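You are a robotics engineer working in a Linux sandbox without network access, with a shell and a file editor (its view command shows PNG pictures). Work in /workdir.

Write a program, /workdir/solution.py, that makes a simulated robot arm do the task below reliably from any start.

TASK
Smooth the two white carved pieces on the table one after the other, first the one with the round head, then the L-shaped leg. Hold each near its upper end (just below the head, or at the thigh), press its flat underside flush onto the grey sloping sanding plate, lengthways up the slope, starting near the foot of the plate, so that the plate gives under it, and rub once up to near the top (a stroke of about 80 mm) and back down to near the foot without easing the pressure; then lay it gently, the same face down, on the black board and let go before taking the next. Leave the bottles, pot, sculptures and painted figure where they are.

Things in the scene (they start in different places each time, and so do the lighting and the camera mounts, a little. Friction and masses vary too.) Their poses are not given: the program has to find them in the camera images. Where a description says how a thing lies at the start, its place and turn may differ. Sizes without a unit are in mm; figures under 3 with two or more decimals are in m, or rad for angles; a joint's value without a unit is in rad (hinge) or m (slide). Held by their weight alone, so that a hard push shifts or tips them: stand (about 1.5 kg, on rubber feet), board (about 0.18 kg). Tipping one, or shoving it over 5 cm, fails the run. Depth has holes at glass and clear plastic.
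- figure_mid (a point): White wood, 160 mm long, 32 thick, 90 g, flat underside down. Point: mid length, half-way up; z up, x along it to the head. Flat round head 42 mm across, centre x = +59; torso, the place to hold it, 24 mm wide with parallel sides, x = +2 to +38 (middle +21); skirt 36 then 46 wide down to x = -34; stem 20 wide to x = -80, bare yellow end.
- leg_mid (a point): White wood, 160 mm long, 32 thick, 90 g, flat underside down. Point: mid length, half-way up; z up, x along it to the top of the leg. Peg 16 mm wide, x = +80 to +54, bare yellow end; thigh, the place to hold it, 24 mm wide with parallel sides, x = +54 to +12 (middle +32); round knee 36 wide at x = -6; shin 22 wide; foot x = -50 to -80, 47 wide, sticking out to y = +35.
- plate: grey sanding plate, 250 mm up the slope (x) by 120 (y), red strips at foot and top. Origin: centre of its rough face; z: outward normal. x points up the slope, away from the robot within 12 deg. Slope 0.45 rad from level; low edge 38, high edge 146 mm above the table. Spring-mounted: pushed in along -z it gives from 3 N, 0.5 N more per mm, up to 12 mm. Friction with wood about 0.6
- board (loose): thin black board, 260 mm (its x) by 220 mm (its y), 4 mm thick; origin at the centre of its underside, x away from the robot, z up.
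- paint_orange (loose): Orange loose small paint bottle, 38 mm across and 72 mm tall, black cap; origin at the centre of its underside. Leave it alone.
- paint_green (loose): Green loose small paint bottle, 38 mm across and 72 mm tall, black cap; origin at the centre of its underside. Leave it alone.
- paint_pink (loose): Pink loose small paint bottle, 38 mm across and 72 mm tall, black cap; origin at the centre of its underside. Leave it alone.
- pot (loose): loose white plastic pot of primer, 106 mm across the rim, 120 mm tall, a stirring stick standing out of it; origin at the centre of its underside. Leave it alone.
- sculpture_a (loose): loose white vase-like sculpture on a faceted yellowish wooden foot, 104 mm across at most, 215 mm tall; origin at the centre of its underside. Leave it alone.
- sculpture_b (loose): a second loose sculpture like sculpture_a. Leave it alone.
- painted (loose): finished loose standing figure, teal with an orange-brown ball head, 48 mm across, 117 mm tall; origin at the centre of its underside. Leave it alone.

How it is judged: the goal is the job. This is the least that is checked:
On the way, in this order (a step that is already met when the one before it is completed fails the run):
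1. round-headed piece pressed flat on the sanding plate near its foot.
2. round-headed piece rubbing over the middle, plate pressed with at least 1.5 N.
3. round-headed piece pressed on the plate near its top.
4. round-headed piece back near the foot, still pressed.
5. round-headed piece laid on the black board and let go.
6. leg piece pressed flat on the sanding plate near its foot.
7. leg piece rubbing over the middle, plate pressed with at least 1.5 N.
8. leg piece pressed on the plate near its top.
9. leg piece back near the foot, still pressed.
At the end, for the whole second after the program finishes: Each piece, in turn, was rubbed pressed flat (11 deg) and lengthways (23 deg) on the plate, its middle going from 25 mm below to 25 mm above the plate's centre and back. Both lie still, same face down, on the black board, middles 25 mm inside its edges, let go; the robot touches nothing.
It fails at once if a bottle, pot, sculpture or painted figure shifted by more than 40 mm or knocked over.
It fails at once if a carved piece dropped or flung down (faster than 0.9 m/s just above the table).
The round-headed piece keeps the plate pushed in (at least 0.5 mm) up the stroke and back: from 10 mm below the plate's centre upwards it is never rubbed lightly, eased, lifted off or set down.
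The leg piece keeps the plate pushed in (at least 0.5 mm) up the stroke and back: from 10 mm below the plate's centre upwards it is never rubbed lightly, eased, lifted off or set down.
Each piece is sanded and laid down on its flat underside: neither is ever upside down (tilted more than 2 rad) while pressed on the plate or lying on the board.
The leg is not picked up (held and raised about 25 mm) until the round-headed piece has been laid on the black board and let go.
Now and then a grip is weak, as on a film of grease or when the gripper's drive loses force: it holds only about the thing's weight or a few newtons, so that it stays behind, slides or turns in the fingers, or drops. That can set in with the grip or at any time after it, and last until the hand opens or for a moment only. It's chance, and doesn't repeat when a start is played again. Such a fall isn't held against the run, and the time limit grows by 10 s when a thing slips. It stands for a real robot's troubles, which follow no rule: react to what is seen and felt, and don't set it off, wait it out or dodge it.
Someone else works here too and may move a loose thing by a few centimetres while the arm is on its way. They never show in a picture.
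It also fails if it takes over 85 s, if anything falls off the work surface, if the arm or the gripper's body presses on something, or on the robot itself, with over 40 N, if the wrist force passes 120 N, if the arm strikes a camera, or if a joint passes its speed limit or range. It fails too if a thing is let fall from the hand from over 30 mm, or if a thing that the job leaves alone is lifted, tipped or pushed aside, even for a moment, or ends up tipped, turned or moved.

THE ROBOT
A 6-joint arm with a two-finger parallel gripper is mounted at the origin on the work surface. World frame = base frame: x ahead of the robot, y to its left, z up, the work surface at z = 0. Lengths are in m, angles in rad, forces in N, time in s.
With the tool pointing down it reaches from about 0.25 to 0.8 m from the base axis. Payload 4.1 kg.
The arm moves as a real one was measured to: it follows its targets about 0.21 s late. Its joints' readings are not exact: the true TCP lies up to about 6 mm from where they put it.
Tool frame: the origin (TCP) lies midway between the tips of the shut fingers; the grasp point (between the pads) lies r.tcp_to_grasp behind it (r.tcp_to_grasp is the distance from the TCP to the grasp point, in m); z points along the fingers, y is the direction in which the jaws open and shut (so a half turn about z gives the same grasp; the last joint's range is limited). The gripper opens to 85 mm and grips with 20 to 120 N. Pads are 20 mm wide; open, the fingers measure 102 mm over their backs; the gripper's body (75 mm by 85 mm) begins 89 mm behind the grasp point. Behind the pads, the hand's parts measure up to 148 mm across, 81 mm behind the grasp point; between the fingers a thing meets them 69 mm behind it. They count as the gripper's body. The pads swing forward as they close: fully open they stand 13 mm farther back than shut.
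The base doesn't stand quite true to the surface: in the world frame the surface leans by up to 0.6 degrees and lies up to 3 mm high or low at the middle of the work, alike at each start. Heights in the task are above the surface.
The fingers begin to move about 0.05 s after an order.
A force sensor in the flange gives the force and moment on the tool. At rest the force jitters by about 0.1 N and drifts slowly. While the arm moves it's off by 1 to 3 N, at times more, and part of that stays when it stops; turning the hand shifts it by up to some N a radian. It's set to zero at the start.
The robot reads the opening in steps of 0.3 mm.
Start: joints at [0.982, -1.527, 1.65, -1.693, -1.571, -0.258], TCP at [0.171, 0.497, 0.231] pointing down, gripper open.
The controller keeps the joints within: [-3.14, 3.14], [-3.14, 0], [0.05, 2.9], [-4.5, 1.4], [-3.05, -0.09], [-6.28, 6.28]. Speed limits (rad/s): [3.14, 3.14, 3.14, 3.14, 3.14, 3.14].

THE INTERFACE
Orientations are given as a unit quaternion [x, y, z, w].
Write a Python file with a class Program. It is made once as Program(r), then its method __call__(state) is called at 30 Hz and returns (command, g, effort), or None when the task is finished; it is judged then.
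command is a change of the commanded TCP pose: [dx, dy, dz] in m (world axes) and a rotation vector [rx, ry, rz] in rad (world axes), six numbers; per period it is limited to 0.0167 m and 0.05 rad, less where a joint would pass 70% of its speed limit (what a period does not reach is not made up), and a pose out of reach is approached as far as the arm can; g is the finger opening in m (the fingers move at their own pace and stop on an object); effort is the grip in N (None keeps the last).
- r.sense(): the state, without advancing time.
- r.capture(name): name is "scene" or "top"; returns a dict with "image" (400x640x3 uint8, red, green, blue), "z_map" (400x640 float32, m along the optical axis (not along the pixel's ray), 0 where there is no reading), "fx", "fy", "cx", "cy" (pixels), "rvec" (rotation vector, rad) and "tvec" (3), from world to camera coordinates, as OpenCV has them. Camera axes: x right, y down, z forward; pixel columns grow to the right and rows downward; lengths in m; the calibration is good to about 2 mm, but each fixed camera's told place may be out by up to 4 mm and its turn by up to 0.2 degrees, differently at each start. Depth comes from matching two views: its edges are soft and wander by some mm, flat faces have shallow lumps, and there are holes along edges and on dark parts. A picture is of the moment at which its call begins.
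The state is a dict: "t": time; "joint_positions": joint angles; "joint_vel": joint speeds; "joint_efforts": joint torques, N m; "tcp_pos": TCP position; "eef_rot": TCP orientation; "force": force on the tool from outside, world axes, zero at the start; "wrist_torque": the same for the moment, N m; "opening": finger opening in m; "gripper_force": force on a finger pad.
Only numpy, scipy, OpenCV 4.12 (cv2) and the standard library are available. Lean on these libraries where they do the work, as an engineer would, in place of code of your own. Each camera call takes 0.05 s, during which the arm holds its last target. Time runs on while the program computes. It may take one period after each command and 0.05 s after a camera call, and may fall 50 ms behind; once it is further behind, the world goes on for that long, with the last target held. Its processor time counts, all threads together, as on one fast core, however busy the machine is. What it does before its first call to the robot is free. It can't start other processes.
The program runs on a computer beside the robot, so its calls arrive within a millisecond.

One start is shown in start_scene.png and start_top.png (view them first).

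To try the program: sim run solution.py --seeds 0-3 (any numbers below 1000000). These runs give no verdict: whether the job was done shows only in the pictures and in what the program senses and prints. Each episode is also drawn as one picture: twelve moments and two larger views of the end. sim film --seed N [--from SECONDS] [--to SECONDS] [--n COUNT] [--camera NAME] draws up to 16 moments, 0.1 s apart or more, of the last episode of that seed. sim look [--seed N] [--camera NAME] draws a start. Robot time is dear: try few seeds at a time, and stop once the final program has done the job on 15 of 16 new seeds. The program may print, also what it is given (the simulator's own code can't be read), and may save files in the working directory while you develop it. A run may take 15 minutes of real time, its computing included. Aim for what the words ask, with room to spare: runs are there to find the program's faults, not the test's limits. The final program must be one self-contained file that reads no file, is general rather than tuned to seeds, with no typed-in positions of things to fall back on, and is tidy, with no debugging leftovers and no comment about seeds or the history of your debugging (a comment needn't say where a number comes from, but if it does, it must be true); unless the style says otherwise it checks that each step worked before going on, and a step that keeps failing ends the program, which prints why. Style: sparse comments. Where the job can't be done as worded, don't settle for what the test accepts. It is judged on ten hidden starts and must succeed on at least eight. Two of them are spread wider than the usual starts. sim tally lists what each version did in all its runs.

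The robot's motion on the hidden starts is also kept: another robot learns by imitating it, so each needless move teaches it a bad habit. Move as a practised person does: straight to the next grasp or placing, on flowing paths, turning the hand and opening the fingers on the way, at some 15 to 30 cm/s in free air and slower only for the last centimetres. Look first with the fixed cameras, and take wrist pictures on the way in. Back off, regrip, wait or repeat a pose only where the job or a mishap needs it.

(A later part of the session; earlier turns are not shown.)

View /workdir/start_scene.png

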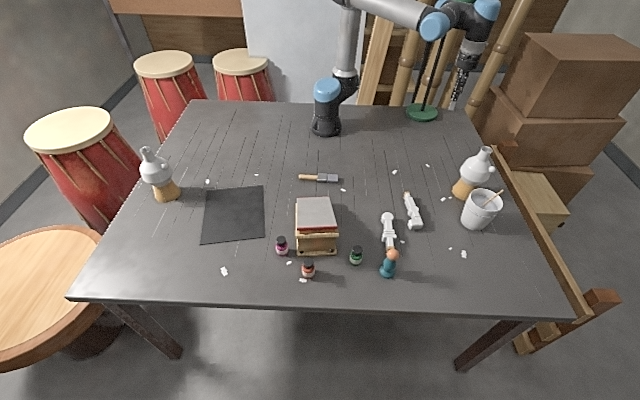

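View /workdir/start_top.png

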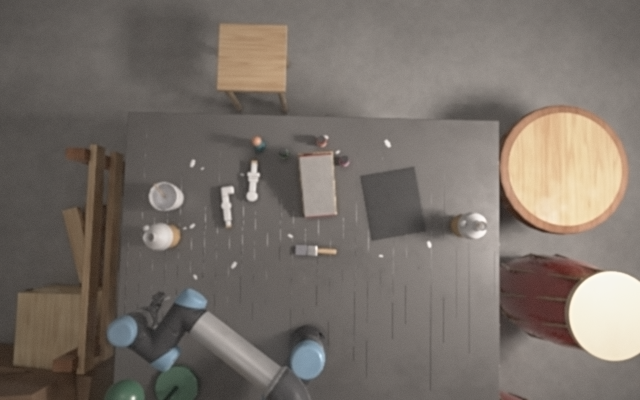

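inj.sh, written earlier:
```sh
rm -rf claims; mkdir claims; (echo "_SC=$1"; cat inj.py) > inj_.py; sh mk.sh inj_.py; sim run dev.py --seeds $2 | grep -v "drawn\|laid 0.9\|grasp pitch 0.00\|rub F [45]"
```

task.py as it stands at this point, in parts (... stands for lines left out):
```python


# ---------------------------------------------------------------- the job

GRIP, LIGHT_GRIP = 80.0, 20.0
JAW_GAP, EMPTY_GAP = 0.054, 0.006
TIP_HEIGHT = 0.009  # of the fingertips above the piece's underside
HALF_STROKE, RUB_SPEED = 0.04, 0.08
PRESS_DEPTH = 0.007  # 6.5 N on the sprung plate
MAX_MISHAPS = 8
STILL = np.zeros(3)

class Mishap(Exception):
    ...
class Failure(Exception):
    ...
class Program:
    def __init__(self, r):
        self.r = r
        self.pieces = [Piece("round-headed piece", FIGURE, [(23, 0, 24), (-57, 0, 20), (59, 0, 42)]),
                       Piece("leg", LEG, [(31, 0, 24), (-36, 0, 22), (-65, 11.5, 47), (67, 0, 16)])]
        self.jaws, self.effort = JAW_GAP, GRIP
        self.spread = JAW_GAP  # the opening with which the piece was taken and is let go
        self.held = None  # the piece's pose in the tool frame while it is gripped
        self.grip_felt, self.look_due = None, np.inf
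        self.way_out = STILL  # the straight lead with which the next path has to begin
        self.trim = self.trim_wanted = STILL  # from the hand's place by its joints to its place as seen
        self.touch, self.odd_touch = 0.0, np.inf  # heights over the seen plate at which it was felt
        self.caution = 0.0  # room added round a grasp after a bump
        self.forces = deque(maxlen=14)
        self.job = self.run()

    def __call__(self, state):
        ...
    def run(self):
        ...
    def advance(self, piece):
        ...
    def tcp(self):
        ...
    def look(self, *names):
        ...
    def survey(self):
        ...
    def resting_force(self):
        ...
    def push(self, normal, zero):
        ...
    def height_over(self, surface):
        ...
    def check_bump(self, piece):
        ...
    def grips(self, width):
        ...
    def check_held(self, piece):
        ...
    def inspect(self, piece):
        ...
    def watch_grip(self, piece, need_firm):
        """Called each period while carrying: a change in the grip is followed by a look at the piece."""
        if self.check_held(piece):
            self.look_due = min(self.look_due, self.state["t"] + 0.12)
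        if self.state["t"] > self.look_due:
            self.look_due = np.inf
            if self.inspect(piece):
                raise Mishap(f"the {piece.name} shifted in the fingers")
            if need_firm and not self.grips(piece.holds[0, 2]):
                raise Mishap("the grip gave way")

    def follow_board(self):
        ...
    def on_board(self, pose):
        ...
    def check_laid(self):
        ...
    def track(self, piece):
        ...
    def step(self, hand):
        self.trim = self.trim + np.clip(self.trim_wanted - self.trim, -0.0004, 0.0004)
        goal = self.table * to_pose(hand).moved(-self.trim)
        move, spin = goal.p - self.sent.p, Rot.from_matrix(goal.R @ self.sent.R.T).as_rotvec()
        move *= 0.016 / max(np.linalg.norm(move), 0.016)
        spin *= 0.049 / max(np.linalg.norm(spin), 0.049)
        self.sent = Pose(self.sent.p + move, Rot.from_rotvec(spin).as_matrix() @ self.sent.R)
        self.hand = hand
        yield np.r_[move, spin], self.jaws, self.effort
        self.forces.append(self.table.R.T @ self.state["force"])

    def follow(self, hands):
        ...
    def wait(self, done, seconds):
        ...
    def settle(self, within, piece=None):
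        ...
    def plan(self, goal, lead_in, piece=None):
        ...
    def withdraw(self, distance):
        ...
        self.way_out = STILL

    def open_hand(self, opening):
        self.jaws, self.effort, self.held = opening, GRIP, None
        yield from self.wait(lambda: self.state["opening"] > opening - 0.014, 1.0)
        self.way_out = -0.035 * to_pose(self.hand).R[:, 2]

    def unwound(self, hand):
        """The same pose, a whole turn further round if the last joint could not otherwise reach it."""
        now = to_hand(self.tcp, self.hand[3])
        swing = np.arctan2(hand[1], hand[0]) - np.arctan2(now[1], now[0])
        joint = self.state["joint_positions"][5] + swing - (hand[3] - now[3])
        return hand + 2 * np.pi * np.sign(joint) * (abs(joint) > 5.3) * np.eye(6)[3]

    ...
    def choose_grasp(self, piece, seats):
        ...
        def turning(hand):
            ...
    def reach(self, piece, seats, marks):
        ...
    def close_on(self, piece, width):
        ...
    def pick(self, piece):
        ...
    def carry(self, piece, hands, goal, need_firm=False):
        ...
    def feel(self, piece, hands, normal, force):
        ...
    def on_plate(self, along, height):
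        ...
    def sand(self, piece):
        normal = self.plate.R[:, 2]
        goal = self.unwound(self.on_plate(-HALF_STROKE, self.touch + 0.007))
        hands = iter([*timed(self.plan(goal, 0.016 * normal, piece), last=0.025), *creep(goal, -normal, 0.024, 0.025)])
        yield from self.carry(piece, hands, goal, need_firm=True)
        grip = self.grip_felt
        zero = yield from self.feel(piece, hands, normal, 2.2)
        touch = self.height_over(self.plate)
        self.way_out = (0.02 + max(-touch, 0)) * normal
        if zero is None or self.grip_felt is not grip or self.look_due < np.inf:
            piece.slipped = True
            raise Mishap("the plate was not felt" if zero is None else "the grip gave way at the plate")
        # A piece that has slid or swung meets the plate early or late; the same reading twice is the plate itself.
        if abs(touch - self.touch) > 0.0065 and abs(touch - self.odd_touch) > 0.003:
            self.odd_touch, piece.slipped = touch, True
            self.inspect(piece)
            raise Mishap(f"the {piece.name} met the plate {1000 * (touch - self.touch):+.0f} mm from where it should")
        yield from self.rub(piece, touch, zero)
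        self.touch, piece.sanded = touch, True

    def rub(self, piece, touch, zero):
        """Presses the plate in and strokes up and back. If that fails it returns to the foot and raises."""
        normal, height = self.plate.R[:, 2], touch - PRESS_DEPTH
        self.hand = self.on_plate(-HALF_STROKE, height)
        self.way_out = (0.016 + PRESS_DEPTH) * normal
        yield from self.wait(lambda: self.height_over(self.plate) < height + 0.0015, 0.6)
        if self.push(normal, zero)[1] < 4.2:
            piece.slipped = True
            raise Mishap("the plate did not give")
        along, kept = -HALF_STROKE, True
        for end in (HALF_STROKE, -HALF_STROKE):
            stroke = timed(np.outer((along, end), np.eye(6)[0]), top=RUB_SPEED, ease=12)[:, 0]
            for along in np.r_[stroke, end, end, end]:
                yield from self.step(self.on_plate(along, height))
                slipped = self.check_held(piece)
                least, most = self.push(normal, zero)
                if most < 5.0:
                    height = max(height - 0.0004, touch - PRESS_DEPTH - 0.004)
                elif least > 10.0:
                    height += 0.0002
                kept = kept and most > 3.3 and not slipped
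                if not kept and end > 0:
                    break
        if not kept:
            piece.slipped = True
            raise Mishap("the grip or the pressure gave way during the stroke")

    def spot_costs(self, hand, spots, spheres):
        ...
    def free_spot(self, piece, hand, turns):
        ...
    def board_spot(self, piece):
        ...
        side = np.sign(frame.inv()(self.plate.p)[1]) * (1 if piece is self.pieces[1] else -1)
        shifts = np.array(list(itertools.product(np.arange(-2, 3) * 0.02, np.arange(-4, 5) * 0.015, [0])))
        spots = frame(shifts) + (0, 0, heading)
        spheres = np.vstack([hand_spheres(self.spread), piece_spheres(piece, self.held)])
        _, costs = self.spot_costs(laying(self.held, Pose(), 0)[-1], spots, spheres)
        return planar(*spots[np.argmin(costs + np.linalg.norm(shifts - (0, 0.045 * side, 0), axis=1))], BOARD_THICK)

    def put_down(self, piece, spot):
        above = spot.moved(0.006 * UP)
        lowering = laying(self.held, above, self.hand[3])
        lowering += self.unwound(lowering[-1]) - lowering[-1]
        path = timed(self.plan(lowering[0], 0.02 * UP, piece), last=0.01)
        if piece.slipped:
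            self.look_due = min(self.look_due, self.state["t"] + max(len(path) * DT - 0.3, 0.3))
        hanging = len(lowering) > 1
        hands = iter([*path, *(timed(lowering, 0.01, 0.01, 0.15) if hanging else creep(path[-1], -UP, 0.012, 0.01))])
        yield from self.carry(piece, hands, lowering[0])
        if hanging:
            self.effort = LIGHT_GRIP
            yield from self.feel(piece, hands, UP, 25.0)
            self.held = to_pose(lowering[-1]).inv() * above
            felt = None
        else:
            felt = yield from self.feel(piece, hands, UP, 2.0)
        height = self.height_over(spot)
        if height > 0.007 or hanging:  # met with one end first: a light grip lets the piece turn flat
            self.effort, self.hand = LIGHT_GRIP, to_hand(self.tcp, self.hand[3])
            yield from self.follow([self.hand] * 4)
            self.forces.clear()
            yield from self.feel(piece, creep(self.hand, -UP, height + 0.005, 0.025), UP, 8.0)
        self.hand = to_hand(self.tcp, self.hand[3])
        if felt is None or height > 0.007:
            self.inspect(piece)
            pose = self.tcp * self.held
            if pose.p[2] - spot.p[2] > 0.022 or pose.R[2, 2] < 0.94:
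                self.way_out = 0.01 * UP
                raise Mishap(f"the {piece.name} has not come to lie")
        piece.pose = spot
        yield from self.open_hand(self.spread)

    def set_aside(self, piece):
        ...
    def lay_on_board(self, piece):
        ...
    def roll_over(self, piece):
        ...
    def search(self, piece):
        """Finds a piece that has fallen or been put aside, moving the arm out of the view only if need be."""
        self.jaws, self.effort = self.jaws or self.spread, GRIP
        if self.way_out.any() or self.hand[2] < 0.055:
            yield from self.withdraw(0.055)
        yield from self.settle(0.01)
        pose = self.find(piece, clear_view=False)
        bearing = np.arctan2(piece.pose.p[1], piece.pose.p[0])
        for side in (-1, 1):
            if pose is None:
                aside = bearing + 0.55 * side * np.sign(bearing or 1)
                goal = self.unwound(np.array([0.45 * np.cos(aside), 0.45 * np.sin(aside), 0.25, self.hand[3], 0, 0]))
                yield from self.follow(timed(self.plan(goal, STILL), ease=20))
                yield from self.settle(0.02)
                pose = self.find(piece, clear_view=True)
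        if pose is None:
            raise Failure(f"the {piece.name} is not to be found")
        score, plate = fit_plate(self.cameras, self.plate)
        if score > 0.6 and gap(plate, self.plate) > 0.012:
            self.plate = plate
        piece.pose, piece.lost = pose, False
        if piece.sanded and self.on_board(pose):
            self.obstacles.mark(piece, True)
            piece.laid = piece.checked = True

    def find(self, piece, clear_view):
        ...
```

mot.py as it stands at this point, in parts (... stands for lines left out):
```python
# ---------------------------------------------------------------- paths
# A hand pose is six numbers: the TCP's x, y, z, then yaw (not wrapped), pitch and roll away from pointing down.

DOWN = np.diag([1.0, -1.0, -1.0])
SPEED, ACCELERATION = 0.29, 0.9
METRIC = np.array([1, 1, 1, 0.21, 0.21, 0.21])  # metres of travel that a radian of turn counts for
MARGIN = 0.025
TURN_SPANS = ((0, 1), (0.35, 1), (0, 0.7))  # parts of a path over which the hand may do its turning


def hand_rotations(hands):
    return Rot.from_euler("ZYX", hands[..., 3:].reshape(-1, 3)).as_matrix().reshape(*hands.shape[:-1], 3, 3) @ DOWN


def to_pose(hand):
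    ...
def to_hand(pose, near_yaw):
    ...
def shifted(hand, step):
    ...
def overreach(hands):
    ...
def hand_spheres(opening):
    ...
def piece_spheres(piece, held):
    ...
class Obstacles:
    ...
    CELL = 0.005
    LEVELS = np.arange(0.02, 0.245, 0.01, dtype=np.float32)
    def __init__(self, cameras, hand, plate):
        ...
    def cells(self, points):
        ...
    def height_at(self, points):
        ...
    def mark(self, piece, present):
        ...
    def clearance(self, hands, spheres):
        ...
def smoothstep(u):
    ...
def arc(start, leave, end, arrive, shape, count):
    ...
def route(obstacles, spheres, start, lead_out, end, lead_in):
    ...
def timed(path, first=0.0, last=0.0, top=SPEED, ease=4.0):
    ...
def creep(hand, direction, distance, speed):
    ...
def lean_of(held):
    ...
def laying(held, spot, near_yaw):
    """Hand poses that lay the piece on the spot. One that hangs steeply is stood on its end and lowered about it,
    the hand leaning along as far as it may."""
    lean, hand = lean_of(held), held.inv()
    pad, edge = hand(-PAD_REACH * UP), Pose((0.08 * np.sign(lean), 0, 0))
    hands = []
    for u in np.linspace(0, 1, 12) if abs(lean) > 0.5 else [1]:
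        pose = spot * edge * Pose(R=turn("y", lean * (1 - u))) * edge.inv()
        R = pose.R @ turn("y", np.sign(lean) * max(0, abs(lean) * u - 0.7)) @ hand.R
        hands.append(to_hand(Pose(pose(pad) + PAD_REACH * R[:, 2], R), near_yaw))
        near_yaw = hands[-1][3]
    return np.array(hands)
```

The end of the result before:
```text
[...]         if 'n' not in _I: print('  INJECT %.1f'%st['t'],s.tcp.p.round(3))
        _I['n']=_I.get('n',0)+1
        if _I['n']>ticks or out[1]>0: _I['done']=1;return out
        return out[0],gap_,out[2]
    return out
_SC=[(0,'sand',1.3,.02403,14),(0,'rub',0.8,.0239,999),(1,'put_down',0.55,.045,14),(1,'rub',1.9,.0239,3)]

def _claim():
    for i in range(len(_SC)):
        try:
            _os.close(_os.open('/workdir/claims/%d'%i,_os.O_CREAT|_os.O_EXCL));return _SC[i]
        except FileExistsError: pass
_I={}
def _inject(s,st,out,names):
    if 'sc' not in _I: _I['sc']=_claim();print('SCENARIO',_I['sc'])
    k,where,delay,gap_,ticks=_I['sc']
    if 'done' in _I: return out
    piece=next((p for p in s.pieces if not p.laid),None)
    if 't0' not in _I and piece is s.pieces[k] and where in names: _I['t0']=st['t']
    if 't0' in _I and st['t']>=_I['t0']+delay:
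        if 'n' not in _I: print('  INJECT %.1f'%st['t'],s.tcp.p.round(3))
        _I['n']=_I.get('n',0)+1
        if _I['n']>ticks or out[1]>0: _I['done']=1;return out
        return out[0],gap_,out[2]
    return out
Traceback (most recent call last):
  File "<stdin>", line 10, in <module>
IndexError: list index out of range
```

```bash
cd /workdir && export OMP_NUM_THREADS=1; cat > pk.py <<'E'
import pickle,glob,numpy as np,os,sys
for f in sorted(glob.glob('logs/*.pkl'),key=os.path.getmtime)[-int(sys.argv[1]):]:
    d=pickle.load(open(f,'rb'));L=d['log']
    segs=[];last=0
    for i,l in enumerate(L):
        n=l['note']
        k='aside' if 'set_aside' in n else 'board' if 'lay_on' in n else None
        if k!=last:
            segs.append([k,i,i]);last=k
        segs[-1][2]=i
    out=[]
    for k,a,b in segs:
        if k:
            F=np.array([l['force'] for l in L[a:b+8]]);j=np.argmax(F[:,2])
            out.append('%s t%.1f F%.0f g%.0f %s'%(k,L[a+j]['t'],F[j,2],L[a+j]['gripper_force'],L[a+j]['note'].split('/')[-1]))
    print(f[5:],out)
E
python3 pk.py 26
```

```text
26759_18032.pkl ['board t12.7 F6 g81 wait', 'board t25.1 F7 g80 wait']
26772_19352.pkl ['board t12.3 F8 g81 wait', 'board t23.4 F6 g80 carry']
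26958_27265.pkl ['aside t6.2 F1 g8 carry', 'board t17.1 F14 g81 wait']
26961_27264.pkl ['board t12.9 F6 g81 wait', 'board t27.6 F11 g15 wait']
26963_27260.pkl ['board t11.9 F7 g81 wait', 'aside t19.1 F1 g0 reach', 'board t28.3 F8 g81 wait']
26967_27263.pkl ['aside t5.5 F2 g0 carry', 'board t15.4 F7 g80 wait', 'board t26.5 F6 g81 carry']
27186_1046.pkl ['aside t4.2 F14 g81 carry', 'board t16.0 F12 g78 wait', 'aside t20.5 F13 g82 carry']
27194_1048.pkl ['board t12.5 F6 g80 wait', 'aside t18.7 F0 g0 carry', 'board t30.9 F8 g81 wait']
27199_1050.pkl ['aside t5.2 F2 g0 carry', 'board t14.9 F8 g81 wait', 'aside t20.3 F1 g0 follow', 'board t31.5 F14 g81 wait']
27317_8436.pkl ['aside t16.4 F4 g86 wait']
27327_8442.pkl ['board t10.4 F5 g80 carry', 'board t23.0 F6 g81 carry']
27327_8437.pkl ['board t12.2 F8 g81 wait', 'board t23.2 F7 g81 carry', 'board t28.5 F8 g81 carry']
27334_8440.pkl ['board t9.1 F7 g81 carry', 'board t20.6 F27 g80 carry', 'board t37.0 F7 g79 wait']
27448_16284.pkl ['aside t7.2 F11 g83 wait', 'board t15.1 F5 g80 carry', 'board t30.5 F7 g81 wait']
27449_16287.pkl ['board t10.5 F6 g81 carry', 'board t23.1 F6 g81 carry', 'board t29.5 F26 g80 carry']
27457_16285.pkl ['board t12.9 F5 g80 wait', 'aside t19.8 F5 g82 wait', 'aside t25.8 F39 g83 carry', 'board t38.2 F8 g80 wait']
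27469_16283.pkl ['aside t6.7 F9 g6 wait', 'board t17.1 F8 g81 wait', 'aside t26.4 F24 g83 carry']
27591_24933.pkl ['aside t5.0 F1 g0 carry', 'board t16.2 F6 g81 wait', 'board t28.9 F8 g81 wait']
27594_24932.pkl ['aside t4.3 F48 g35 wait', 'board t16.2 F5 g81 wait', 'board t28.0 F8 g81 wait']
27595_24935.pkl ['board t11.6 F8 g81 wait', 'aside t21.4 F2 g1 wait', 'board t32.0 F9 g81 wait']
27596_24930.pkl ['board t12.6 F5 g80 wait', 'aside t18.5 F-0 g0 carry', 'board t27.2 F6 g80 carry']
27653_30751.pkl ['board t11.9 F7 g81 wait', 'board t21.5 F7 g81 carry', 'board t25.6 F17 g80 carry']
27657_30753.pkl ['aside t4.6 F21 g11 follow', 'board t15.4 F7 g81 wait', 'board t27.4 F10 g81 wait']
27664_30754.pkl ['board t12.1 F8 g81 wait', 'aside t25.4 F10 g82 wait', 'board t38.4 F8 g81 wait']
27671_30752.pkl ['aside t5.3 F7 g10 wait', 'aside t14.7 F7 g3 wait', 'aside t22.0 F8 g86 wait', 'board t31.9 F7 g81 wait', 'board t44.6 F7 g81 wait']
27941_5577.pkl ['aside t4.3 F14 g81 carry', 'board t16.4 F14 g81 wait', 'aside t20.9 F12 g82 carry', 'board t34.6 F13 g82 wait']
```

```bash
cd /workdir && export OMP_NUM_THREADS=1; cat > tr.py <<'E'
import pickle,numpy as np,sys
d=pickle.load(open(sys.argv[1],'rb'));t0,t1=map(float,sys.argv[2:4])
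for l in d['log']:
    if t0<=l['t']<=t1: print('%.2f'%l['t'],l['note'].split('/',1)[-1][-40:].ljust(40),(l['tcp_pos']*1e3).round(1),'cmd z %.1f'%(l['sent'][2]*1e3),np.round(l['force'],1),'o%.1f g%.0f'%(l['opening']*1e3,l['gripper_force']),l['out'] and l['out'][1:])
E
python3 tr.py logs/27594_24932.pkl 3.2 4.8; echo; python3 tr.py logs/27457_16285.pkl 25.2 26.2;echo;  python3 tr.py logs/27449_16287.pkl 29.0 29.9
```

```text
3.22 pick/close_on/close_on/follow            [432.5 372.5   8.6] cmd z 7.7 [ 1.9 -1.7 11.5] o19.8 g81 (0.0, 80.0)
3.25 sand/carry                               [432.5 372.5   8.5] cmd z 8.7 [ 1.9 -1.5 11.4] o19.8 g81 (0.0, 80.0)
3.28 sand/carry                               [432.5 372.5   8.6] cmd z 9.7 [ 1.6 -1.8 12. ] o19.8 g81 (0.0, 80.0)
3.32 sand/carry                               [432.6 372.5   8.6] cmd z 12.2 [ 3.5 -0.4  9.2] o19.8 g81 (0.0, 80.0)
3.35 sand/carry                               [432.5 372.6   8.6] cmd z 15.7 [ 4.3 -0.2  5.8] o19.8 g80 (0.0, 80.0)
3.38 sand/carry                               [432.4 372.4   8.6] cmd z 20.2 [ 3.3 -0.4 -0.9] o21.8 g45 (0.0, 80.0)
3.42 sand/carry                               [432.1 372.2   8.8] cmd z 25.5 [ 3.7 -1.2 -1.3] o23.1 g16 (0.0, 80.0)
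3.45 sand/carry                               [431.9 372.2   9.7] cmd z 30.3 [ 4.  -0.8 -0.7] o23.7 g4 (0.0, 80.0)
3.48 sand/carry                               [431.9 372.1  11.2] cmd z 34.2 [ 4.  -0.4 -0.7] o23.7 g3 (0.0, 80.0)
3.52 set_aside/put_down/carry                 [431.9 372.1  13.4] cmd z 33.4 [ 3.6 -1.  -1.1] o23.7 g2 (0.0, 80.0)
3.60 set_aside/put_down/carry                 [432.2 372.1  20.9] cmd z 32.5 [ 4.5 -0.8  0.3] o23.7 g2 (0.0, 80.0)
3.63 set_aside/put_down/feel                  [432.4 372.2  23.9] cmd z 30.2 [ 4.4 -0.7  0.6] o23.7 g2 (0.0, 80.0)
3.67 set_aside/put_down/feel                  [432.4 372.2  26.2] cmd z 27.5 [ 4.  -1.   0.9] o23.7 g2 (0.0, 80.0)
3.70 set_aside/put_down/feel                  [432.5 372.2  28. ] cmd z 25.0 [ 4.1 -0.9  0.9] o23.7 g2 (0.0, 80.0)
3.73 set_aside/put_down/feel                  [432.5 372.2  29. ] cmd z 22.8 [ 4.4 -1.1  0.8] o23.7 g2 (0.0, 80.0)
3.77 set_aside/put_down/feel                  [432.4 372.2  29.3] cmd z 20.9 [ 4.2 -0.9  0.9] o23.7 g2 (0.0, 80.0)
3.80 set_aside/put_down/feel                  [432.4 372.2  29. ] cmd z 19.1 [ 4.1 -1.   1. ] o23.7 g2 (0.0, 80.0)
3.83 set_aside/put_down/feel                  [432.3 372.2  28.2] cmd z 17.6 [ 3.4 -1.   1.3] o23.7 g2 (0.0, 80.0)
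3.87 set_aside/put_down/feel                  [432.3 372.2  27. ] cmd z 16.3 [ 3.3 -0.9  1.1] o23.7 g2 (0.0, 80.0)
3.90 set_aside/put_down/feel                  [432.2 372.2  25.6] cmd z 15.1 [ 3.2 -0.8  0.6] o23.7 g2 (0.0, 80.0)
3.93 set_aside/put_down/feel                  [432.1 372.2  24.1] cmd z 14.4 [ 3.8 -0.9  1. ] o23.7 g2 (0.0, 80.0)
3.97 set_aside/put_down/feel                  [432.1 372.2  22.6] cmd z 13.7 [ 4.  -0.2  0.6] o23.7 g3 (0.0, 80.0)
4.00 set_aside/put_down/feel                  [432.  372.1  21.1] cmd z 13.4 [ 3.9 -0.4  0.3] o23.7 g3 (0.0, 80.0)
4.03 set_aside/put_down/feel                  [432.  372.1  19.7] cmd z 13.0 [ 3.6 -0.2  0.1] o23.7 g3 (0.0, 80.0)
4.07 set_aside/put_down/feel                  [432.  372.1  18.4] cmd z 12.7 [ 4.  -0.4  0.3] o23.7 g3 (0.0, 80.0)
4.10 set_aside/put_down/feel                  [431.9 372.1  17.3] cmd z 12.4 [ 3.9 -0.5  0.1] o23.7 g3 (0.0, 80.0)
4.13 set_aside/put_down/feel                  [431.9 372.1  16.4] cmd z 12.0 [ 4.1 -0.5  0.2] o23.7 g3 (0.0, 80.0)
4.17 set_aside/put_down/feel                  [431.9 372.1  15.5] cmd z 11.7 [ 4.1 -0.7  0.3] o23.7 g2 (0.0, 80.0)
4.20 set_aside/put_down/feel                  [431.9 372.1  14.8] cmd z 11.4 [ 3.9 -0.7  0.5] o23.7 g2 (0.0, 80.0)
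4.23 set_aside/put_down/feel                  [431.9 372.1  14.2] cmd z 11.0 [ 4.2 -0.8  0.3] o23.7 g2 (0.0, 80.0)
4.27 set_aside/put_down/feel                  [431.9 372.1  13.6] cmd z 10.7 [ 4.1 -0.5  0.6] o23.7 g2 (0.0, 80.0)
4.30 _aside/put_down/open_hand/open_hand/wait [431.9 372.1  13.2] cmd z 13.2 [-6.8 -6.3 48. ] o22.1 g35 (np.float64(0.054), 80.0)
4.33 _aside/put_down/open_hand/open_hand/wait [432.2 372.3  13.1] cmd z 13.2 [ 3.  -0.4  6.7] o23.7 g4 (np.float64(0.054), 80.0)
4.37 _aside/put_down/open_hand/open_hand/wait [432.1 372.2  12.7] cmd z 13.2 [ 3.9 -0.5  0.2] o25.3 g0 (np.float64(0.054), 80.0)
4.40 _aside/put_down/open_hand/open_hand/wait [431.9 372.1  12.3] cmd z 13.2 [ 3.9 -0.6  0.6] o29.9 g0 (np.float64(0.054), 80.0)
4.43 _aside/put_down/open_hand/open_hand/wait [431.9 372.1  12.3] cmd z 13.2 [ 3.6 -0.5  0.7] o35.1 g0 (np.float64(0.054), 80.0)
4.47 _aside/put_down/open_hand/open_hand/wait [431.9 372.1  12.4] cmd z 13.2 [ 3.9 -0.7  0.9] o40.0 g0 (np.float64(0.054), 80.0)
4.50 search/withdraw/follow                   [431.9 372.1  12.6] cmd z 14.2 [ 3.8 -0.6  0.8] o45.2 g0 (np.float64(0.054), 80.0)
4.53 search/withdraw/follow                   [431.9 372.1  12.7] cmd z 15.2 [ 3.7 -0.2  0.9] o50.0 g0 (np.float64(0.054), 80.0)
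4.57 search/withdraw/follow                   [431.9 372.1  12.9] cmd z 17.7 [ 3.8 -0.5  0.6] o53.6 g0 (np.float64(0.054), 80.0)
4.60 search/withdraw/follow                   [431.9 372.1  13. ] cmd z 21.1 [ 3.9 -0.7  0.3] o53.9 g0 (np.float64(0.054), 80.0)
4.63 search/withdraw/follow                   [431.9 372.1  13.3] cmd z 25.4 [ 3.9 -0.8 -0. ] o53.9 g0 (np.float64(0.054), 80.0)
4.67 search/withdraw/follow                   [431.9 372.   13.9] cmd z 30.8 [ 3.9 -0.8 -0.3] o53.9 g0 (np.float64(0.054), 80.0)
4.70 search/withdraw/follow                   [431.8 372.   15. ] cmd z 37.2 [ 4.  -0.8 -0.2] o53.9 g0 (np.float64(0.054), 80.0)
4.73 search/withdraw/follow                   [431.8 372.   16.5] cmd z 44.3 [ 3.9 -0.4 -0.7] o53.9 g0 (np.float64(0.054), 80.0)
4.77 search/withdraw/follow                   [431.8 372.   18.8] cmd z 50.6 [ 4.1 -0.8 -0.9] o53.9 g0 (np.float64(0.054), 80.0)
4.80 search/withdraw/follow                   [431.9 372.   21.7] cmd z 56.0 [ 4.7 -0.  -0.4] o53.9 g0 (np.float64(0.054), 80.0)

25.22 set_aside/put_down/feel                  [628.2 139.5  32.2] cmd z 23.8 [-1.7 -5.   0.7] o19.8 g79 (0.0, 20.0)
25.25 set_aside/put_down/feel                  [628.6 139.3  30.6] cmd z 23.3 [-1.9 -5.3  0.9] o19.8 g79 (0.0, 20.0)
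25.28 set_aside/put_down/feel                  [628.8 139.1  29.3] cmd z 22.9 [-1.3 -5.6  0.5] o19.8 g79 (0.0, 20.0)
25.32 set_aside/put_down/feel                  [629.1 139.   28. ] cmd z 22.5 [-1.4 -5.3  0.4] o19.8 g79 (0.0, 20.0)
25.35 set_aside/put_down/follow                [629.2 139.   27.1] cmd z 27.1 [-5.2 -5.2 18.7] o19.8 g81 (0.0, 20.0)
25.38 set_aside/put_down/follow                [629.3 139.   26.9] cmd z 27.1 [-7.6 -6.2 28.6] o19.8 g82 (0.0, 20.0)
25.42 set_aside/put_down/follow                [629.6 139.   26.9] cmd z 27.1 [-8.6 -5.2 34.4] o19.8 g82 (0.0, 20.0)
25.45 set_aside/put_down/follow                [629.7 138.9  27. ] cmd z 27.1 [-7.1 -5.  30.2] o19.8 g82 (0.0, 20.0)
25.48 set_aside/put_down/feel                  [629.8 139.   27.1] cmd z 26.3 [-5.7 -5.2 23.6] o19.8 g81 (0.0, 20.0)
25.52 set_aside/put_down/feel                  [629.7 139.   27.2] cmd z 25.4 [-4.4 -4.9 18.8] o19.8 g81 (0.0, 20.0)
25.55 set_aside/put_down/feel                  [629.7 139.   27.2] cmd z 24.6 [-3.5 -5.  15.1] o19.8 g81 (0.0, 20.0)
25.58 set_aside/put_down/feel                  [629.7 139.   27.3] cmd z 23.8 [-3.5 -5.1 13.9] o19.8 g80 (0.0, 20.0)
25.62 set_aside/put_down/feel                  [629.6 139.   27.2] cmd z 22.9 [-3.5 -5.  14.6] o19.8 g81 (0.0, 20.0)
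25.65 set_aside/put_down/feel                  [629.5 139.1  27.1] cmd z 22.1 [-4.2 -5.4 17.1] o19.8 g81 (0.0, 20.0)
25.68 set_aside/put_down/feel                  [629.5 139.1  26.9] cmd z 21.3 [-5.  -5.3 20.7] o19.8 g81 (0.0, 20.0)
25.72 set_aside/put_down/carry                 [629.4 139.1  26.7] cmd z 27.7 [-5.9 -5.4 25.8] o19.8 g81 (0.0, 20.0)
25.80 set_aside/put_down/carry                 [629.3 139.3  26.1] cmd z 28.7 [-9.5 -5.2 38.5] o19.8 g82 (0.0, 20.0)
25.83 set_aside/put_down/carry                 [629.3 139.3  26. ] cmd z 31.2 [-9.5 -5.6 39.3] o19.8 g83 (0.0, 20.0)
25.87 set_aside/put_down/carry                 [629.3 139.3  26.2] cmd z 34.6 [-7.6 -5.8 30.9] o19.8 g82 (0.0, 20.0)
25.90 set_aside/put_down/carry                 [629.4 139.3  26.6] cmd z 38.4 [-5.  -5.5 20.7] o19.8 g81 (0.0, 20.0)
25.93 set_aside/put_down/carry                 [629.6 139.2  27.1] cmd z 41.2 [-1.8 -5.7  8.5] o19.8 g80 (0.0, 20.0)
25.97 set_aside/put_down/carry                 [629.6 139.1  27.8] cmd z 43.3 [-1.4 -5.6  0.3] o19.8 g79 (0.0, 20.0)
26.00 set_aside/put_down/carry                 [629.4 139.1  29.1] cmd z 45.2 [-1.6 -5.4 -0.6] o19.8 g79 (0.0, 20.0)
26.03 set_aside/put_down/carry                 [629.4 139.   30.9] cmd z 46.7 [-1.4 -6.1  0.3] o19.8 g79 (0.0, 20.0)
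26.07 set_aside/put_down/carry                 [629.5 139.   33.1] cmd z 48.0 [-1.3 -6.   0.1] o19.8 g79 (0.0, 20.0)
26.10 set_aside/put_down/carry                 [629.6 139.   35.3] cmd z 49.0 [-1.9 -6.  -0.1] o19.8 g79 (0.0, 20.0)
26.13 set_aside/put_down/carry                 [629.6 138.9  37.5] cmd z 49.6 [-1.5 -5.6  0.3] o19.8 g79 (0.0, 20.0)
26.17 set_aside/put_down/carry                 [629.7 138.9  39.5] cmd z 49.8 [-1.6 -5.9  0. ] o19.8 g79 (0.0, 20.0)
26.20 set_aside/put_down/carry                 [629.8 138.9  41.3] cmd z 49.4 [-2.4 -5.5  0.1] o19.8 g79 (0.0, 20.0)

29.00 pick/reach                               [ 232.4 -138.9   20.7] cmd z 10.5 [-0.4  0.5 -0.5] o53.9 g0 (np.float64(0.054), 80.0)
29.03 pick/reach                               [ 232.3 -138.9   18.7] cmd z 10.5 [-0.7 -0.1  0.1] o53.9 g0 (np.float64(0.054), 80.0)
29.07 pick/reach                               [ 232.2 -138.9   17. ] cmd z 10.5 [-0.9  0.7 -0.1] o53.9 g0 (np.float64(0.054), 80.0)
29.10 pick/reach                               [ 232.1 -138.8   15.5] cmd z 10.5 [-1.1  0.4  0.3] o53.9 g0 (np.float64(0.054), 80.0)
29.13 pick/close_on/close_on/wait              [ 232.1 -138.8   14.3] cmd z 10.5 [-1.3  0.3 -0.2] o53.9 g0 (0.0, 80.0)
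29.17 pick/close_on/close_on/wait              [ 232.  -138.8   13.4] cmd z 10.5 [-1.4  0.2  0.3] o53.9 g0 (0.0, 80.0)
29.20 pick/close_on/close_on/wait              [ 232.  -138.8   12.7] cmd z 10.5 [-1.4  0.   0.1] o52.6 g0 (0.0, 80.0)
29.23 pick/close_on/close_on/wait              [ 232.  -138.8   12.1] cmd z 10.5 [-1.1  0.4 -0. ] o48.1 g0 (0.0, 80.0)
29.27 pick/close_on/close_on/wait              [ 232.  -138.8   11.7] cmd z 10.5 [-1.3  0.4  0.2] o43.2 g0 (0.0, 80.0)
29.30 pick/close_on/close_on/wait              [ 232.  -138.8   11.3] cmd z 10.5 [-1.   0.1  0.4] o38.0 g0 (0.0, 80.0)
29.33 pick/close_on/close_on/wait              [ 232.  -138.8   11.1] cmd z 10.5 [-1.   0.5  0.3] o33.1 g0 (0.0, 80.0)
29.37 pick/close_on/close_on/wait              [ 232.  -138.8   10.9] cmd z 10.5 [-0.5  0.5  0.4] o27.9 g0 (0.0, 80.0)
29.40 pick/close_on/close_on/wait              [ 232.  -138.8   10.8] cmd z 10.5 [-4.8  3.8 23.7] o23.1 g16 (0.0, 80.0)
29.43 pick/close_on/close_on/follow            [ 232.3 -139.5   11.3] cmd z 10.5 [-3.9  3.7 26.4] o19.5 g81 (0.0, 80.0)
29.47 pick/close_on/close_on/follow            [ 232.3 -139.6   11.3] cmd z 10.5 [-4.   4.  23.7] o19.5 g80 (0.0, 80.0)
29.50 lay_on_board/put_down/carry              [ 232.3 -139.7   11.3] cmd z 11.4 [-4.8  5.3 26.2] o19.5 g80 (0.0, 80.0)
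29.58 lay_on_board/put_down/carry              [ 232.4 -139.7   11.3] cmd z 12.4 [-4.2  4.6 25.8] o19.5 g80 (0.0, 80.0)
29.62 lay_on_board/put_down/carry              [ 232.4 -139.8   11.3] cmd z 14.9 [-4.1  4.2 24.3] o19.5 g80 (0.0, 80.0)
29.65 lay_on_board/put_down/carry              [ 232.4 -139.7   11.4] cmd z 18.3 [-1.1  0.2 13.5] o19.5 g79 (0.0, 80.0)
29.68 lay_on_board/put_down/carry              [ 232.3 -139.5   11.5] cmd z 22.8 [ 0.1 -0.6  2.7] o19.5 g79 (0.0, 80.0)
29.72 lay_on_board/put_down/carry              [ 232.1 -139.1   11.7] cmd z 28.1 [-1.   0.6 -2. ] o19.5 g79 (0.0, 80.0)
29.75 lay_on_board/put_down/carry              [ 231.9 -138.8   12.5] cmd z 34.1 [-0.8  0.5 -2.1] o19.5 g79 (0.0, 80.0)
29.78 lay_on_board/put_down/carry              [ 231.9 -138.7   13.9] cmd z 39.2 [-1.1  0.3 -1.8] o19.5 g79 (0.0, 80.0)
29.82 lay_on_board/put_down/carry              [ 231.9 -138.6   16.1] cmd z 43.3 [-1.5  0.4 -2.2] o19.5 g79 (0.0, 80.0)
29.85 lay_on_board/put_down/carry              [ 232.  -138.7   19. ] cmd z 47.0 [-1.6  1.3 -1.7] o19.5 g79 (0.0, 80.0)
29.88 lay_on_board/put_down/carry              [ 232.1 -138.9   22.5] cmd z 50.7 [-2.1  0.9 -1. ] o19.5 g79 (0.0, 80.0)
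```

```bash
cd /workdir && export OMP_NUM_THREADS=1; python3 - <<'E'
import pickle,glob,numpy as np,os
OG=[]
for f in sorted(glob.glob('logs/*.pkl'),key=os.path.getmtime)[-36:]:
    d=pickle.load(open(f,'rb'));L=d['log']
    x=[(round(l['t'],2),round(l['gripper_force']),round(l['force'][2])) for l in L if l.get('out') and l['out'][2]==20]
    if x: print(f,len(x),x[::max(1,len(x)//10)])
    OG+=[(round(l['opening']*1e3,1),l['gripper_force']) for l in L if l['gripper_force']>0.5 and 0.018<l['opening']<0.025]
OG=np.array(OG)
for o in np.unique(OG[:,0]): print(o,(OG[:,0]==o).sum(),np.percentile(OG[OG[:,0]==o,1],[10,50,90]).round())
E
```

```text
logs/26736_16162.pkl 2 [(21.52, 86, 5), (21.55, 86, 10)]
logs/27186_1046.pkl 5 [(21.92, 89, 3), (21.95, 89, 4), (21.98, 89, 5), (22.02, 89, 5), (22.05, 89, 5)]
logs/27457_16285.pkl 105 [(23.95, 79, -1), (24.28, 79, 0), (24.62, 79, 0), (24.95, 79, 1), (25.28, 79, 1), (25.62, 81, 15), (26.0, 79, -1), (26.33, 79, 0), (26.72, 79, 0), (27.05, 79, -1), (27.38, 79, 0)]
logs/27595_24935.pkl 76 [(18.82, 0, -1), (19.05, 0, 0), (19.28, 1, 0), (19.52, 1, 0), (19.75, 1, 0), (19.98, 1, 0), (20.22, 1, 0), (20.45, 1, -1), (20.68, 0, -2), (20.92, 1, -1), (21.15, 1, 0)]
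18.8 168 [85. 85. 86.]
19.2 522 [79. 79. 80.]
19.5 12277 [79. 80. 81.]
19.8 5331 [80. 80. 81.]
20.5 5 [61. 61. 67.]
20.8 15 [55. 55. 56.]
21.1 58 [53. 54. 55.]
21.4 18 [53. 53. 53.]
21.8 6 [39. 45. 45.]
22.1 1 [35. 35. 35.]
22.4 1 [1. 1. 1.]
22.8 4 [22. 23. 24.]
23.1 90 [14. 15. 16.]
23.4 247 [ 8. 14. 15.]
23.7 132 [2. 7. 8.]
24.0 194 [1. 2. 2.]
```

```bash
cd /workdir && python3 - <<'E'
def sub(f,a,b):
    s=open(f).read(); assert s.count(a)==1,(f,a,s.count(a)); open(f,'w').write(s.replace(a,b))
f='task.py'
sub(f,'GRIP, LIGHT_GRIP = 80.0, 20.0\n','GRIP, LIGHT_GRIP = 80.0, 12.0\nGRIP_STIFFNESS = 19000.0  # pad force per metre of opening\n')
sub(f,'        self.jaws, self.effort = JAW_GAP, GRIP\n','        self.jaws = JAW_GAP\n')
sub(f,'yield np.r_[move, spin], self.jaws, self.effort','yield np.r_[move, spin], self.jaws, GRIP')
sub(f,'self.jaws, self.effort, self.held = opening, GRIP, None','self.jaws, self.held = opening, None')
sub(f,'self.jaws, self.effort = self.jaws or self.spread, GRIP','self.jaws = self.jaws or self.spread')
sub(f,'''    def unwound(self, hand):''','''    def loosen(self):
        """Lets the piece turn between the pads. Asking for less effort does not ease fingers that are already shut."""
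        if self.state["gripper_force"] > LIGHT_GRIP:
            self.jaws = self.state["opening"] + (self.state["gripper_force"] - LIGHT_GRIP) / GRIP_STIFFNESS

    def unwound(self, hand):''')
sub(f,'''                raise Mishap("the grip gave way")''','''                piece.slipped = True
                raise Mishap("the grip gave way")''')
sub(f,'''        above = spot.moved(0.006 * UP)
        lowering = laying(self.held, above, self.hand[3])
''','''        hanging = abs(lean_of(self.held)) > STEEP
        hover, speed = (0.018, 0.014) if piece.slipped and not hanging else (0.006, 0.01)
        above = spot.moved(hover * UP)
        lowering = laying(self.held, above, self.hand[3])
''')
sub(f,'''        hanging = len(lowering) > 1
        hands = iter([*path, *(timed(lowering, 0.01, 0.01, 0.15) if hanging else creep(path[-1], -UP, 0.012, 0.01))])
''','''        descent = timed(lowering, 0.01, 0.01, 0.15) if hanging else creep(path[-1], -UP, hover + 0.006, speed)
        hands = iter([*path, *descent])
''')
sub(f,'''            self.effort = LIGHT_GRIP
''','''            self.loosen()
''')
sub(f,'''            self.effort, self.hand = LIGHT_GRIP, to_hand(self.tcp, self.hand[3])
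''','''            self.hand = to_hand(self.tcp, self.hand[3])
            self.loosen()
''')
sub(f,'height + 0.005, 0.025), UP, 8.0)','height + 0.005, 0.02), UP, 8.0)')
sub(f,'''                self.way_out = 0.01 * UP
                raise Mishap(f"the {piece.name} has not come to lie")''','''                self.jaws, self.way_out = 0.0, 0.01 * UP
                raise Mishap(f"the {piece.name} has not come to lie")''')
sub('mot.py','if abs(lean) > 0.5 else [1]','if abs(lean) > STEEP else [1]')
sub('mot.py','TURN_SPANS =','STEEP = 0.5  # a piece swung further than this in the fingers counts as hanging\nTURN_SPANS =')
E
grep -n effort task.py; grep -n "def put_down" -A40 task.py; grep -n "slipped" task.py
```

```text
276:        """Lets the piece turn between the pads. Asking for less effort does not ease fingers that are already shut."""
482:    def put_down(self, piece, spot):
483-        hanging = abs(lean_of(self.held)) > STEEP
484-        hover, speed = (0.018, 0.014) if piece.slipped and not hanging else (0.006, 0.01)
485-        above = spot.moved(hover * UP)
486-        lowering = laying(self.held, above, self.hand[3])
487-        lowering += self.unwound(lowering[-1]) - lowering[-1]
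488-        path = timed(self.plan(lowering[0], 0.02 * UP, piece), last=0.01)
489-        if piece.slipped:
490-            self.look_due = min(self.look_due, self.state["t"] + max(len(path) * DT - 0.3, 0.3))
491-        descent = timed(lowering, 0.01, 0.01, 0.15) if hanging else creep(path[-1], -UP, hover + 0.006, speed)
492-        hands = iter([*path, *descent])
493-        yield from self.carry(piece, hands, lowering[0])
494-        if hanging:
495-            self.loosen()
496-            yield from self.feel(piece, hands, UP, 25.0)
497-            self.held = to_pose(lowering[-1]).inv() * above
498-            felt = None
499-        else:
500-            felt = yield from self.feel(piece, hands, UP, 2.0)
501-        height = self.height_over(spot)
502-        if height > 0.007 or hanging:  # met with one end first: a light grip lets the piece turn flat
503-            self.hand = to_hand(self.tcp, self.hand[3])
504-            self.loosen()
505-            yield from self.follow([self.hand] * 4)
506-            self.forces.clear()
507-            yield from self.feel(piece, creep(self.hand, -UP, height + 0.005, 0.02), UP, 8.0)
508-        self.hand = to_hand(self.tcp, self.hand[3])
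509-        if felt is None or height > 0.007:
510-            self.inspect(piece)
511-            pose = self.tcp * self.held
512-            if pose.p[2] - spot.p[2] > 0.022 or pose.R[2, 2] < 0.94:
513-                self.jaws, self.way_out = 0.0, 0.01 * UP
514-                raise Mishap(f"the {piece.name} has not come to lie")
515-        piece.pose = spot
516-        yield from self.open_hand(self.spread)
517-
518-    def set_aside(self, piece):
519-        """Puts the piece on the table to be gripped afresh."""
520-        yield from self.put_down(piece, self.free_spot(piece, laying(self.held, Pose(), 0)[-1], (0, -0.6, 0.6)))
521-        piece.lost = True
522-
151:            raise Mishap(f"the {piece.name} slipped out of the fingers")
165:        if change < (2 if piece.slipped else 1):
167:        self.held, piece.slipped = held.moved((0, -slide[1], 0)), True
179:                piece.slipped = True
362:        self.look_due, self.spread, piece.slipped = self.state["t"] + 0.75, spread, not piece.flat
410:            piece.slipped = True
414:            self.odd_touch, piece.slipped = touch, True
427:            piece.slipped = True
434:                slipped = self.check_held(piece)
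440:                kept = kept and most > 3.3 and not slipped
444:            piece.slipped = True
484:        hover, speed = (0.018, 0.014) if piece.slipped and not hanging else (0.006, 0.01)
489:        if piece.slipped:
```

```bash
cd /workdir && sed -i 's/path = timed(self.plan(lowering\[0\], 0.02 \* UP, piece), last=0.01)/path = timed(self.plan(lowering[0], (0.026 - hover) * UP, piece), last=0.01)/' task.py && sh inj.sh "[(0,'sand',1.0,.0243,3),(1,'sand',1.2,.02403,14),(0,'put_down',1.0,.0243,3),(1,'put_down',0.9,.02403,12)]" 104-107; OMP_NUM_THREADS=1 python3 pk.py 4; sim tally | tail -2
```

```text
seed 104: ran (27.84 s, 0.41 s of it while the program computed)
  peaks (forces smoothed over 0.04 s; joint_speed as a share of its limit): {'wrist_N': 25.76, 'joint_speed': 0.56}
  printed:
      grasp 0 pitch 0.33 jaws 0.054 clear 0.021
    SCENARIO (0, 'put_down', 1.0, 0.0243, 3)
      t=7.3 touch 1.4
      INJECT 11.0 [ 0.613 -0.033  0.118]
      t=11.1 felt [2.11000e-02 5.30538e+01]
      t=13.1 felt [2.24000e-02 2.51719e+01]
      t=13.3 release at 11.9
      t=19.8 touch 1.9
      t=25.7 release at 4.4
    Both pieces are sanded and lie on the board.
    log /workdir/logs/28296_19275.pkl
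seed 105: ran (31.61 s, 0.38 s of it while the program computed)
  peaks (forces smoothed over 0.04 s; joint_speed as a share of its limit): {'wrist_N': 9.19, 'joint_speed': 0.36}; upsets: ['figure was moved 29 mm at 2.4 s']
  printed:
    SCENARIO (1, 'put_down', 0.9, 0.02403, 12)
      t=2.8 moved [21.4 19.3 -0.8]
      t=6.9 touch 0.5
      t=12.6 release at 5.2
      grasp 0 pitch -0.20 jaws 0.054 clear 0.021
      t=22.3 touch 1.9
      INJECT 25.9 [ 0.563 -0.173  0.118]
      t=26.0 felt [2.08000e-02 5.50682e+01]
      inspect lean -28 [-4. -2.  9.]
    26.4 s: the leg shifted in the fingers.
      t=26.5 felt [ 0.0228 17.5084]
      inspect lean -19 [ 2. -1.  4.]
    26.7 s: the leg shifted in the fingers.
      t=29.4 release at 3.5
    Both pieces are sanded and lie on the board.
    log /workdir/logs/28303_19273.pkl
seed 106: ran (29.59 s, 0.49 s of it while the program computed)
  peaks (forces smoothed over 0.04 s; joint_speed as a share of its limit): {'wrist_N': 16.62, 'joint_speed': 0.36}
  printed:
    SCENARIO (1, 'sand', 1.2, 0.02403, 14)
      t=6.7 touch 1.4
      t=12.0 release at 4.8
      t=16.1 felt [2.01000e-02 7.07231e+01]
      inspect lean -5 [ 0. -3.  3.]
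    16.3 s: the leg shifted in the fingers.
    16.6 s: the leg slipped out of the fingers.
      t=17.2 find False (array([423., 221.,   0.]), array([142.,   0.,   0.]))
      INJECT 17.4 [0.398 0.243 0.093]
      t=22.4 touch 1.9
      t=27.4 release at 5.3
    Both pieces are sanded and lie on the board.
    log /workdir/logs/28303_19279.pkl
seed 107: ran (26.51 s, 0.42 s of it while the program computed)
  peaks (forces smoothed over 0.04 s; joint_speed as a share of its limit): {'wrist_N': 15.36, 'joint_speed': 0.33}
  printed:
    SCENARIO (0, 'sand', 1.0, 0.0243, 3)
      INJECT 4.7 [0.556 0.238 0.085]
      t=4.8 felt [2.11000e-02 5.31904e+01]
      t=6.6 touch 6.0
      t=12.0 release at 8.4
      t=18.7 touch 1.4
      t=24.3 release at 3.5
    Both pieces are sanded and lie on the board.
    log /workdir/logs/28293_19276.pkl
4 run
28293_19276.pkl ['board t9.4 F5 g82 carry', 'board t24.3 F9 g80 wait']
28296_19275.pkl ['board t13.4 F27 g27 wait', 'board t25.7 F8 g81 wait']
28303_19273.pkl ['board t12.7 F9 g81 wait', 'board t26.6 F9 g82 carry']
28303_19279.pkl ['board t12.0 F9 g81 wait', 'aside t16.6 F1 g0 follow', 'board t25.2 F7 g79 carry']
version 14, dev.py: 4 runs, on seeds 104-107; peak wrist force 26 N, highest fall 1 mm, largest shift of a thing to be left alone 0 mm
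The program as it stands hasn't run.
```

```bash
cd /workdir && OMP_NUM_THREADS=1 python3 tr.py logs/28296_19275.pkl 12.7 13.7; sh inj.sh "[(1,'sand',1.2,.02403,26),(0,'put_down',0.8,.02403,28)]" 104-105; OMP_NUM_THREADS=1 python3 pk.py 2; sim tally | tail -2
```

```text
12.71 lay_on_board/put_down/feel               [ 494.4 -391.5   30.4] cmd z 19.1 [-1.3  1.8 -1.2] o18.5 g82 (0.0, 80.0)
12.74 lay_on_board/put_down/feel               [ 494.2 -392.    28.3] cmd z 18.8 [-1.5  1.6 -1.1] o18.5 g82 (0.0, 80.0)
12.78 lay_on_board/put_down/feel               [ 494.  -392.3   26.5] cmd z 18.5 [-1.5  1.7 -0.6] o18.5 g82 (0.0, 80.0)
12.81 lay_on_board/put_down/feel               [ 493.9 -392.6   24.9] cmd z 18.1 [-0.8  2.  -0.9] o18.5 g82 (0.0, 80.0)
12.84 lay_on_board/put_down/feel               [ 493.8 -392.7   23.5] cmd z 17.8 [-1.   1.7 -0.9] o18.5 g82 (0.0, 80.0)
12.88 lay_on_board/put_down/feel               [ 493.8 -392.9   22.3] cmd z 17.5 [-0.8  1.7  0.9] o18.5 g82 (0.0, 80.0)
12.91 lay_on_board/put_down/follow             [ 493.9 -393.1   21.5] cmd z 21.5 [-3.1  4.5 14.3] o18.5 g83 (0.022272202678367988, 80.0)
12.94 lay_on_board/put_down/follow             [ 494.2 -393.6   21.4] cmd z 21.5 [-4.4  5.1 19.3] o18.5 g84 (0.022272202678367988, 80.0)
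12.97 lay_on_board/put_down/follow             [ 494.4 -393.9   21.3] cmd z 21.5 [-1.6  4.3 15. ] o20.1 g62 (0.022272202678367988, 80.0)
13.01 lay_on_board/put_down/follow             [ 494.5 -393.8   21.1] cmd z 21.5 [ 0.8  1.8 10.1] o22.1 g29 (0.022272202678367988, 80.0)
13.04 lay_on_board/put_down/feel               [ 494.4 -393.8   21.1] cmd z 20.9 [0.3 1.3 7.7] o22.4 g26 (0.022272202678367988, 80.0)
13.07 lay_on_board/put_down/feel               [ 494.3 -393.7   21.2] cmd z 20.2 [0.2 1.4 5.5] o22.4 g25 (0.022272202678367988, 80.0)
13.11 lay_on_board/put_down/feel               [ 494.2 -393.6   21.2] cmd z 19.5 [-0.4  1.4  4.3] o22.4 g25 (0.022272202678367988, 80.0)
13.14 lay_on_board/put_down/feel               [ 494.1 -393.5   21.3] cmd z 18.9 [-0.2  1.4  3.7] o22.4 g25 (0.022272202678367988, 80.0)
13.18 lay_on_board/put_down/feel               [ 494.2 -393.5   21.2] cmd z 18.2 [-0.4  1.4  4.7] o22.4 g25 (0.022272202678367988, 80.0)
13.21 lay_on_board/put_down/feel               [ 494.2 -393.5   21.1] cmd z 17.5 [-1.9  2.7  8.2] o22.4 g25 (0.022272202678367988, 80.0)
13.24 lay_on_board/put_down/feel               [ 494.2 -393.5   21.1] cmd z 16.9 [-3.1  3.5 12. ] o22.4 g26 (0.022272202678367988, 80.0)
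13.28 _board/put_down/open_hand/open_hand/wait [ 494.4 -393.7   21. ] cmd z 21.0 [-4.5  4.3 16.3] o22.4 g26 (np.float64(0.054), 80.0)
13.36 _board/put_down/open_hand/open_hand/wait [ 494.8 -394.1   20.8] cmd z 21.0 [-6.6  5.2 27.5] o22.4 g27 (np.float64(0.054), 80.0)
13.39 _board/put_down/open_hand/open_hand/wait [ 494.9 -394.3   20.7] cmd z 21.0 [1.6 0.8 9.9] o23.7 g6 (np.float64(0.054), 80.0)
13.43 _board/put_down/open_hand/open_hand/wait [ 494.4 -393.7   19.7] cmd z 21.0 [-2.1  1.9 -1.2] o28.3 g0 (np.float64(0.054), 80.0)
13.46 _board/put_down/open_hand/open_hand/wait [ 494.1 -393.4   19.3] cmd z 21.0 [-1.5  1.8 -0.4] o33.1 g0 (np.float64(0.054), 80.0)
13.49 _board/put_down/open_hand/open_hand/wait [ 494.1 -393.3   19.4] cmd z 21.0 [-1.4  1.6  0.1] o38.3 g0 (np.float64(0.054), 80.0)
13.53 pick/reach                               [ 494.1 -393.4   19.7] cmd z 22.0 [-1.3  1.4  0.1] o43.2 g0 (np.float64(0.054), 80.0)
13.56 pick/reach                               [ 494.2 -393.5   20. ] cmd z 22.9 [-1.3  1.9  0.4] o48.4 g0 (np.float64(0.054), 80.0)
13.59 pick/reach                               [ 494.3 -393.5   20.2] cmd z 25.3 [-1.2  1.6  0.3] o53.0 g0 (np.float64(0.054), 80.0)
13.62 pick/reach                               [ 494.2 -393.6   20.5] cmd z 28.6 [-1.3  1.7 -0.1] o53.9 g0 (np.float64(0.054), 80.0)
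13.66 pick/reach                               [ 494.1 -393.6   20.9] cmd z 32.8 [-1.1  1.5 -0.2] o53.9 g0 (np.float64(0.054), 80.0)
13.69 pick/reach                               [ 494.  -393.6   21.5] cmd z 38.0 [-1.1  1.9 -0.8] o53.9 g0 (np.float64(0.054), 80.0)
seed 104: ran (40.26 s, 0.69 s of it while the program computed)
  peaks (forces smoothed over 0.04 s; joint_speed as a share of its limit): {'wrist_N': 13.28, 'joint_speed': 0.56}
  printed:
      grasp 0 pitch 0.33 jaws 0.054 clear 0.021
    SCENARIO (1, 'sand', 1.2, 0.02403, 26)
      t=7.3 touch 1.4
      t=13.4 release at 4.3
      INJECT 18.6 [0.571 0.123 0.105]
      t=18.7 felt [2.11000e-02 5.33698e+01]
      inspect lean -16 [ 7.  0. 14.]
    18.8 s: the leg shifted in the fingers.
      t=19.6 felt [0.0228 0.    ]
    19.7 s: the leg slipped out of the fingers.
      t=20.0 find False None
      t=21.9 find True (array([544., 111.,  25.]), array([-19., -21.,  -2.]))
      grasp 0 pitch 0.37 jaws 0.054 clear 0.008
      t=27.7 release at -3.0
      t=28.5 find False (array([487., 140.,   0.]), array([-54.,   0.,   0.]))
      t=32.2 touch 1.2
      t=38.1 release at 4.4
    Both pieces are sanded and lie on the board.
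    log /workdir/logs/28350_24489.pkl
seed 105: ran (34.08 s, 0.47 s of it while the program computed)
  peaks (forces smoothed over 0.04 s; joint_speed as a share of its limit): {'wrist_N': 9.23, 'joint_speed': 0.36}; upsets: ['figure was moved 29 mm at 2.4 s']
  printed:
    SCENARIO (0, 'put_down', 0.8, 0.02403, 28)
      t=2.7 moved [22.1 19.6 -1.6]
      t=6.9 touch 0.5
      INJECT 10.4 [ 0.569 -0.152  0.116]
      t=10.5 felt [2.08000e-02 5.52287e+01]
      t=11.4 felt [0.0228 0.    ]
    11.6 s: the round-headed piece slipped out of the fingers.
      t=12.2 find False (array([ 504., -312.,    0.]), array([13.,  0.,  0.]))
      t=16.8 release at 4.1
      grasp 0 pitch -0.20 jaws 0.054 clear 0.021
      t=26.5 touch 1.9
      t=31.9 release at 5.5
    Both pieces are sanded and lie on the board.
    log /workdir/logs/28348_24488.pkl
2 run
28348_24488.pkl ['board t9.7 F4 g81 carry', 'board t14.5 F9 g81 carry', 'board t31.9 F8 g81 wait']
28350_24489.pkl ['board t13.4 F6 g80 wait', 'aside t19.8 F1 g0 settle', 'aside t24.6 F7 g82 carry', 'board t38.1 F10 g81 wait']
version 15, dev.py: 2 runs, on seeds 104-105; peak wrist force 13 N, highest fall 24 mm, largest shift of a thing to be left alone 0 mm
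The program as it stands hasn't run.
```

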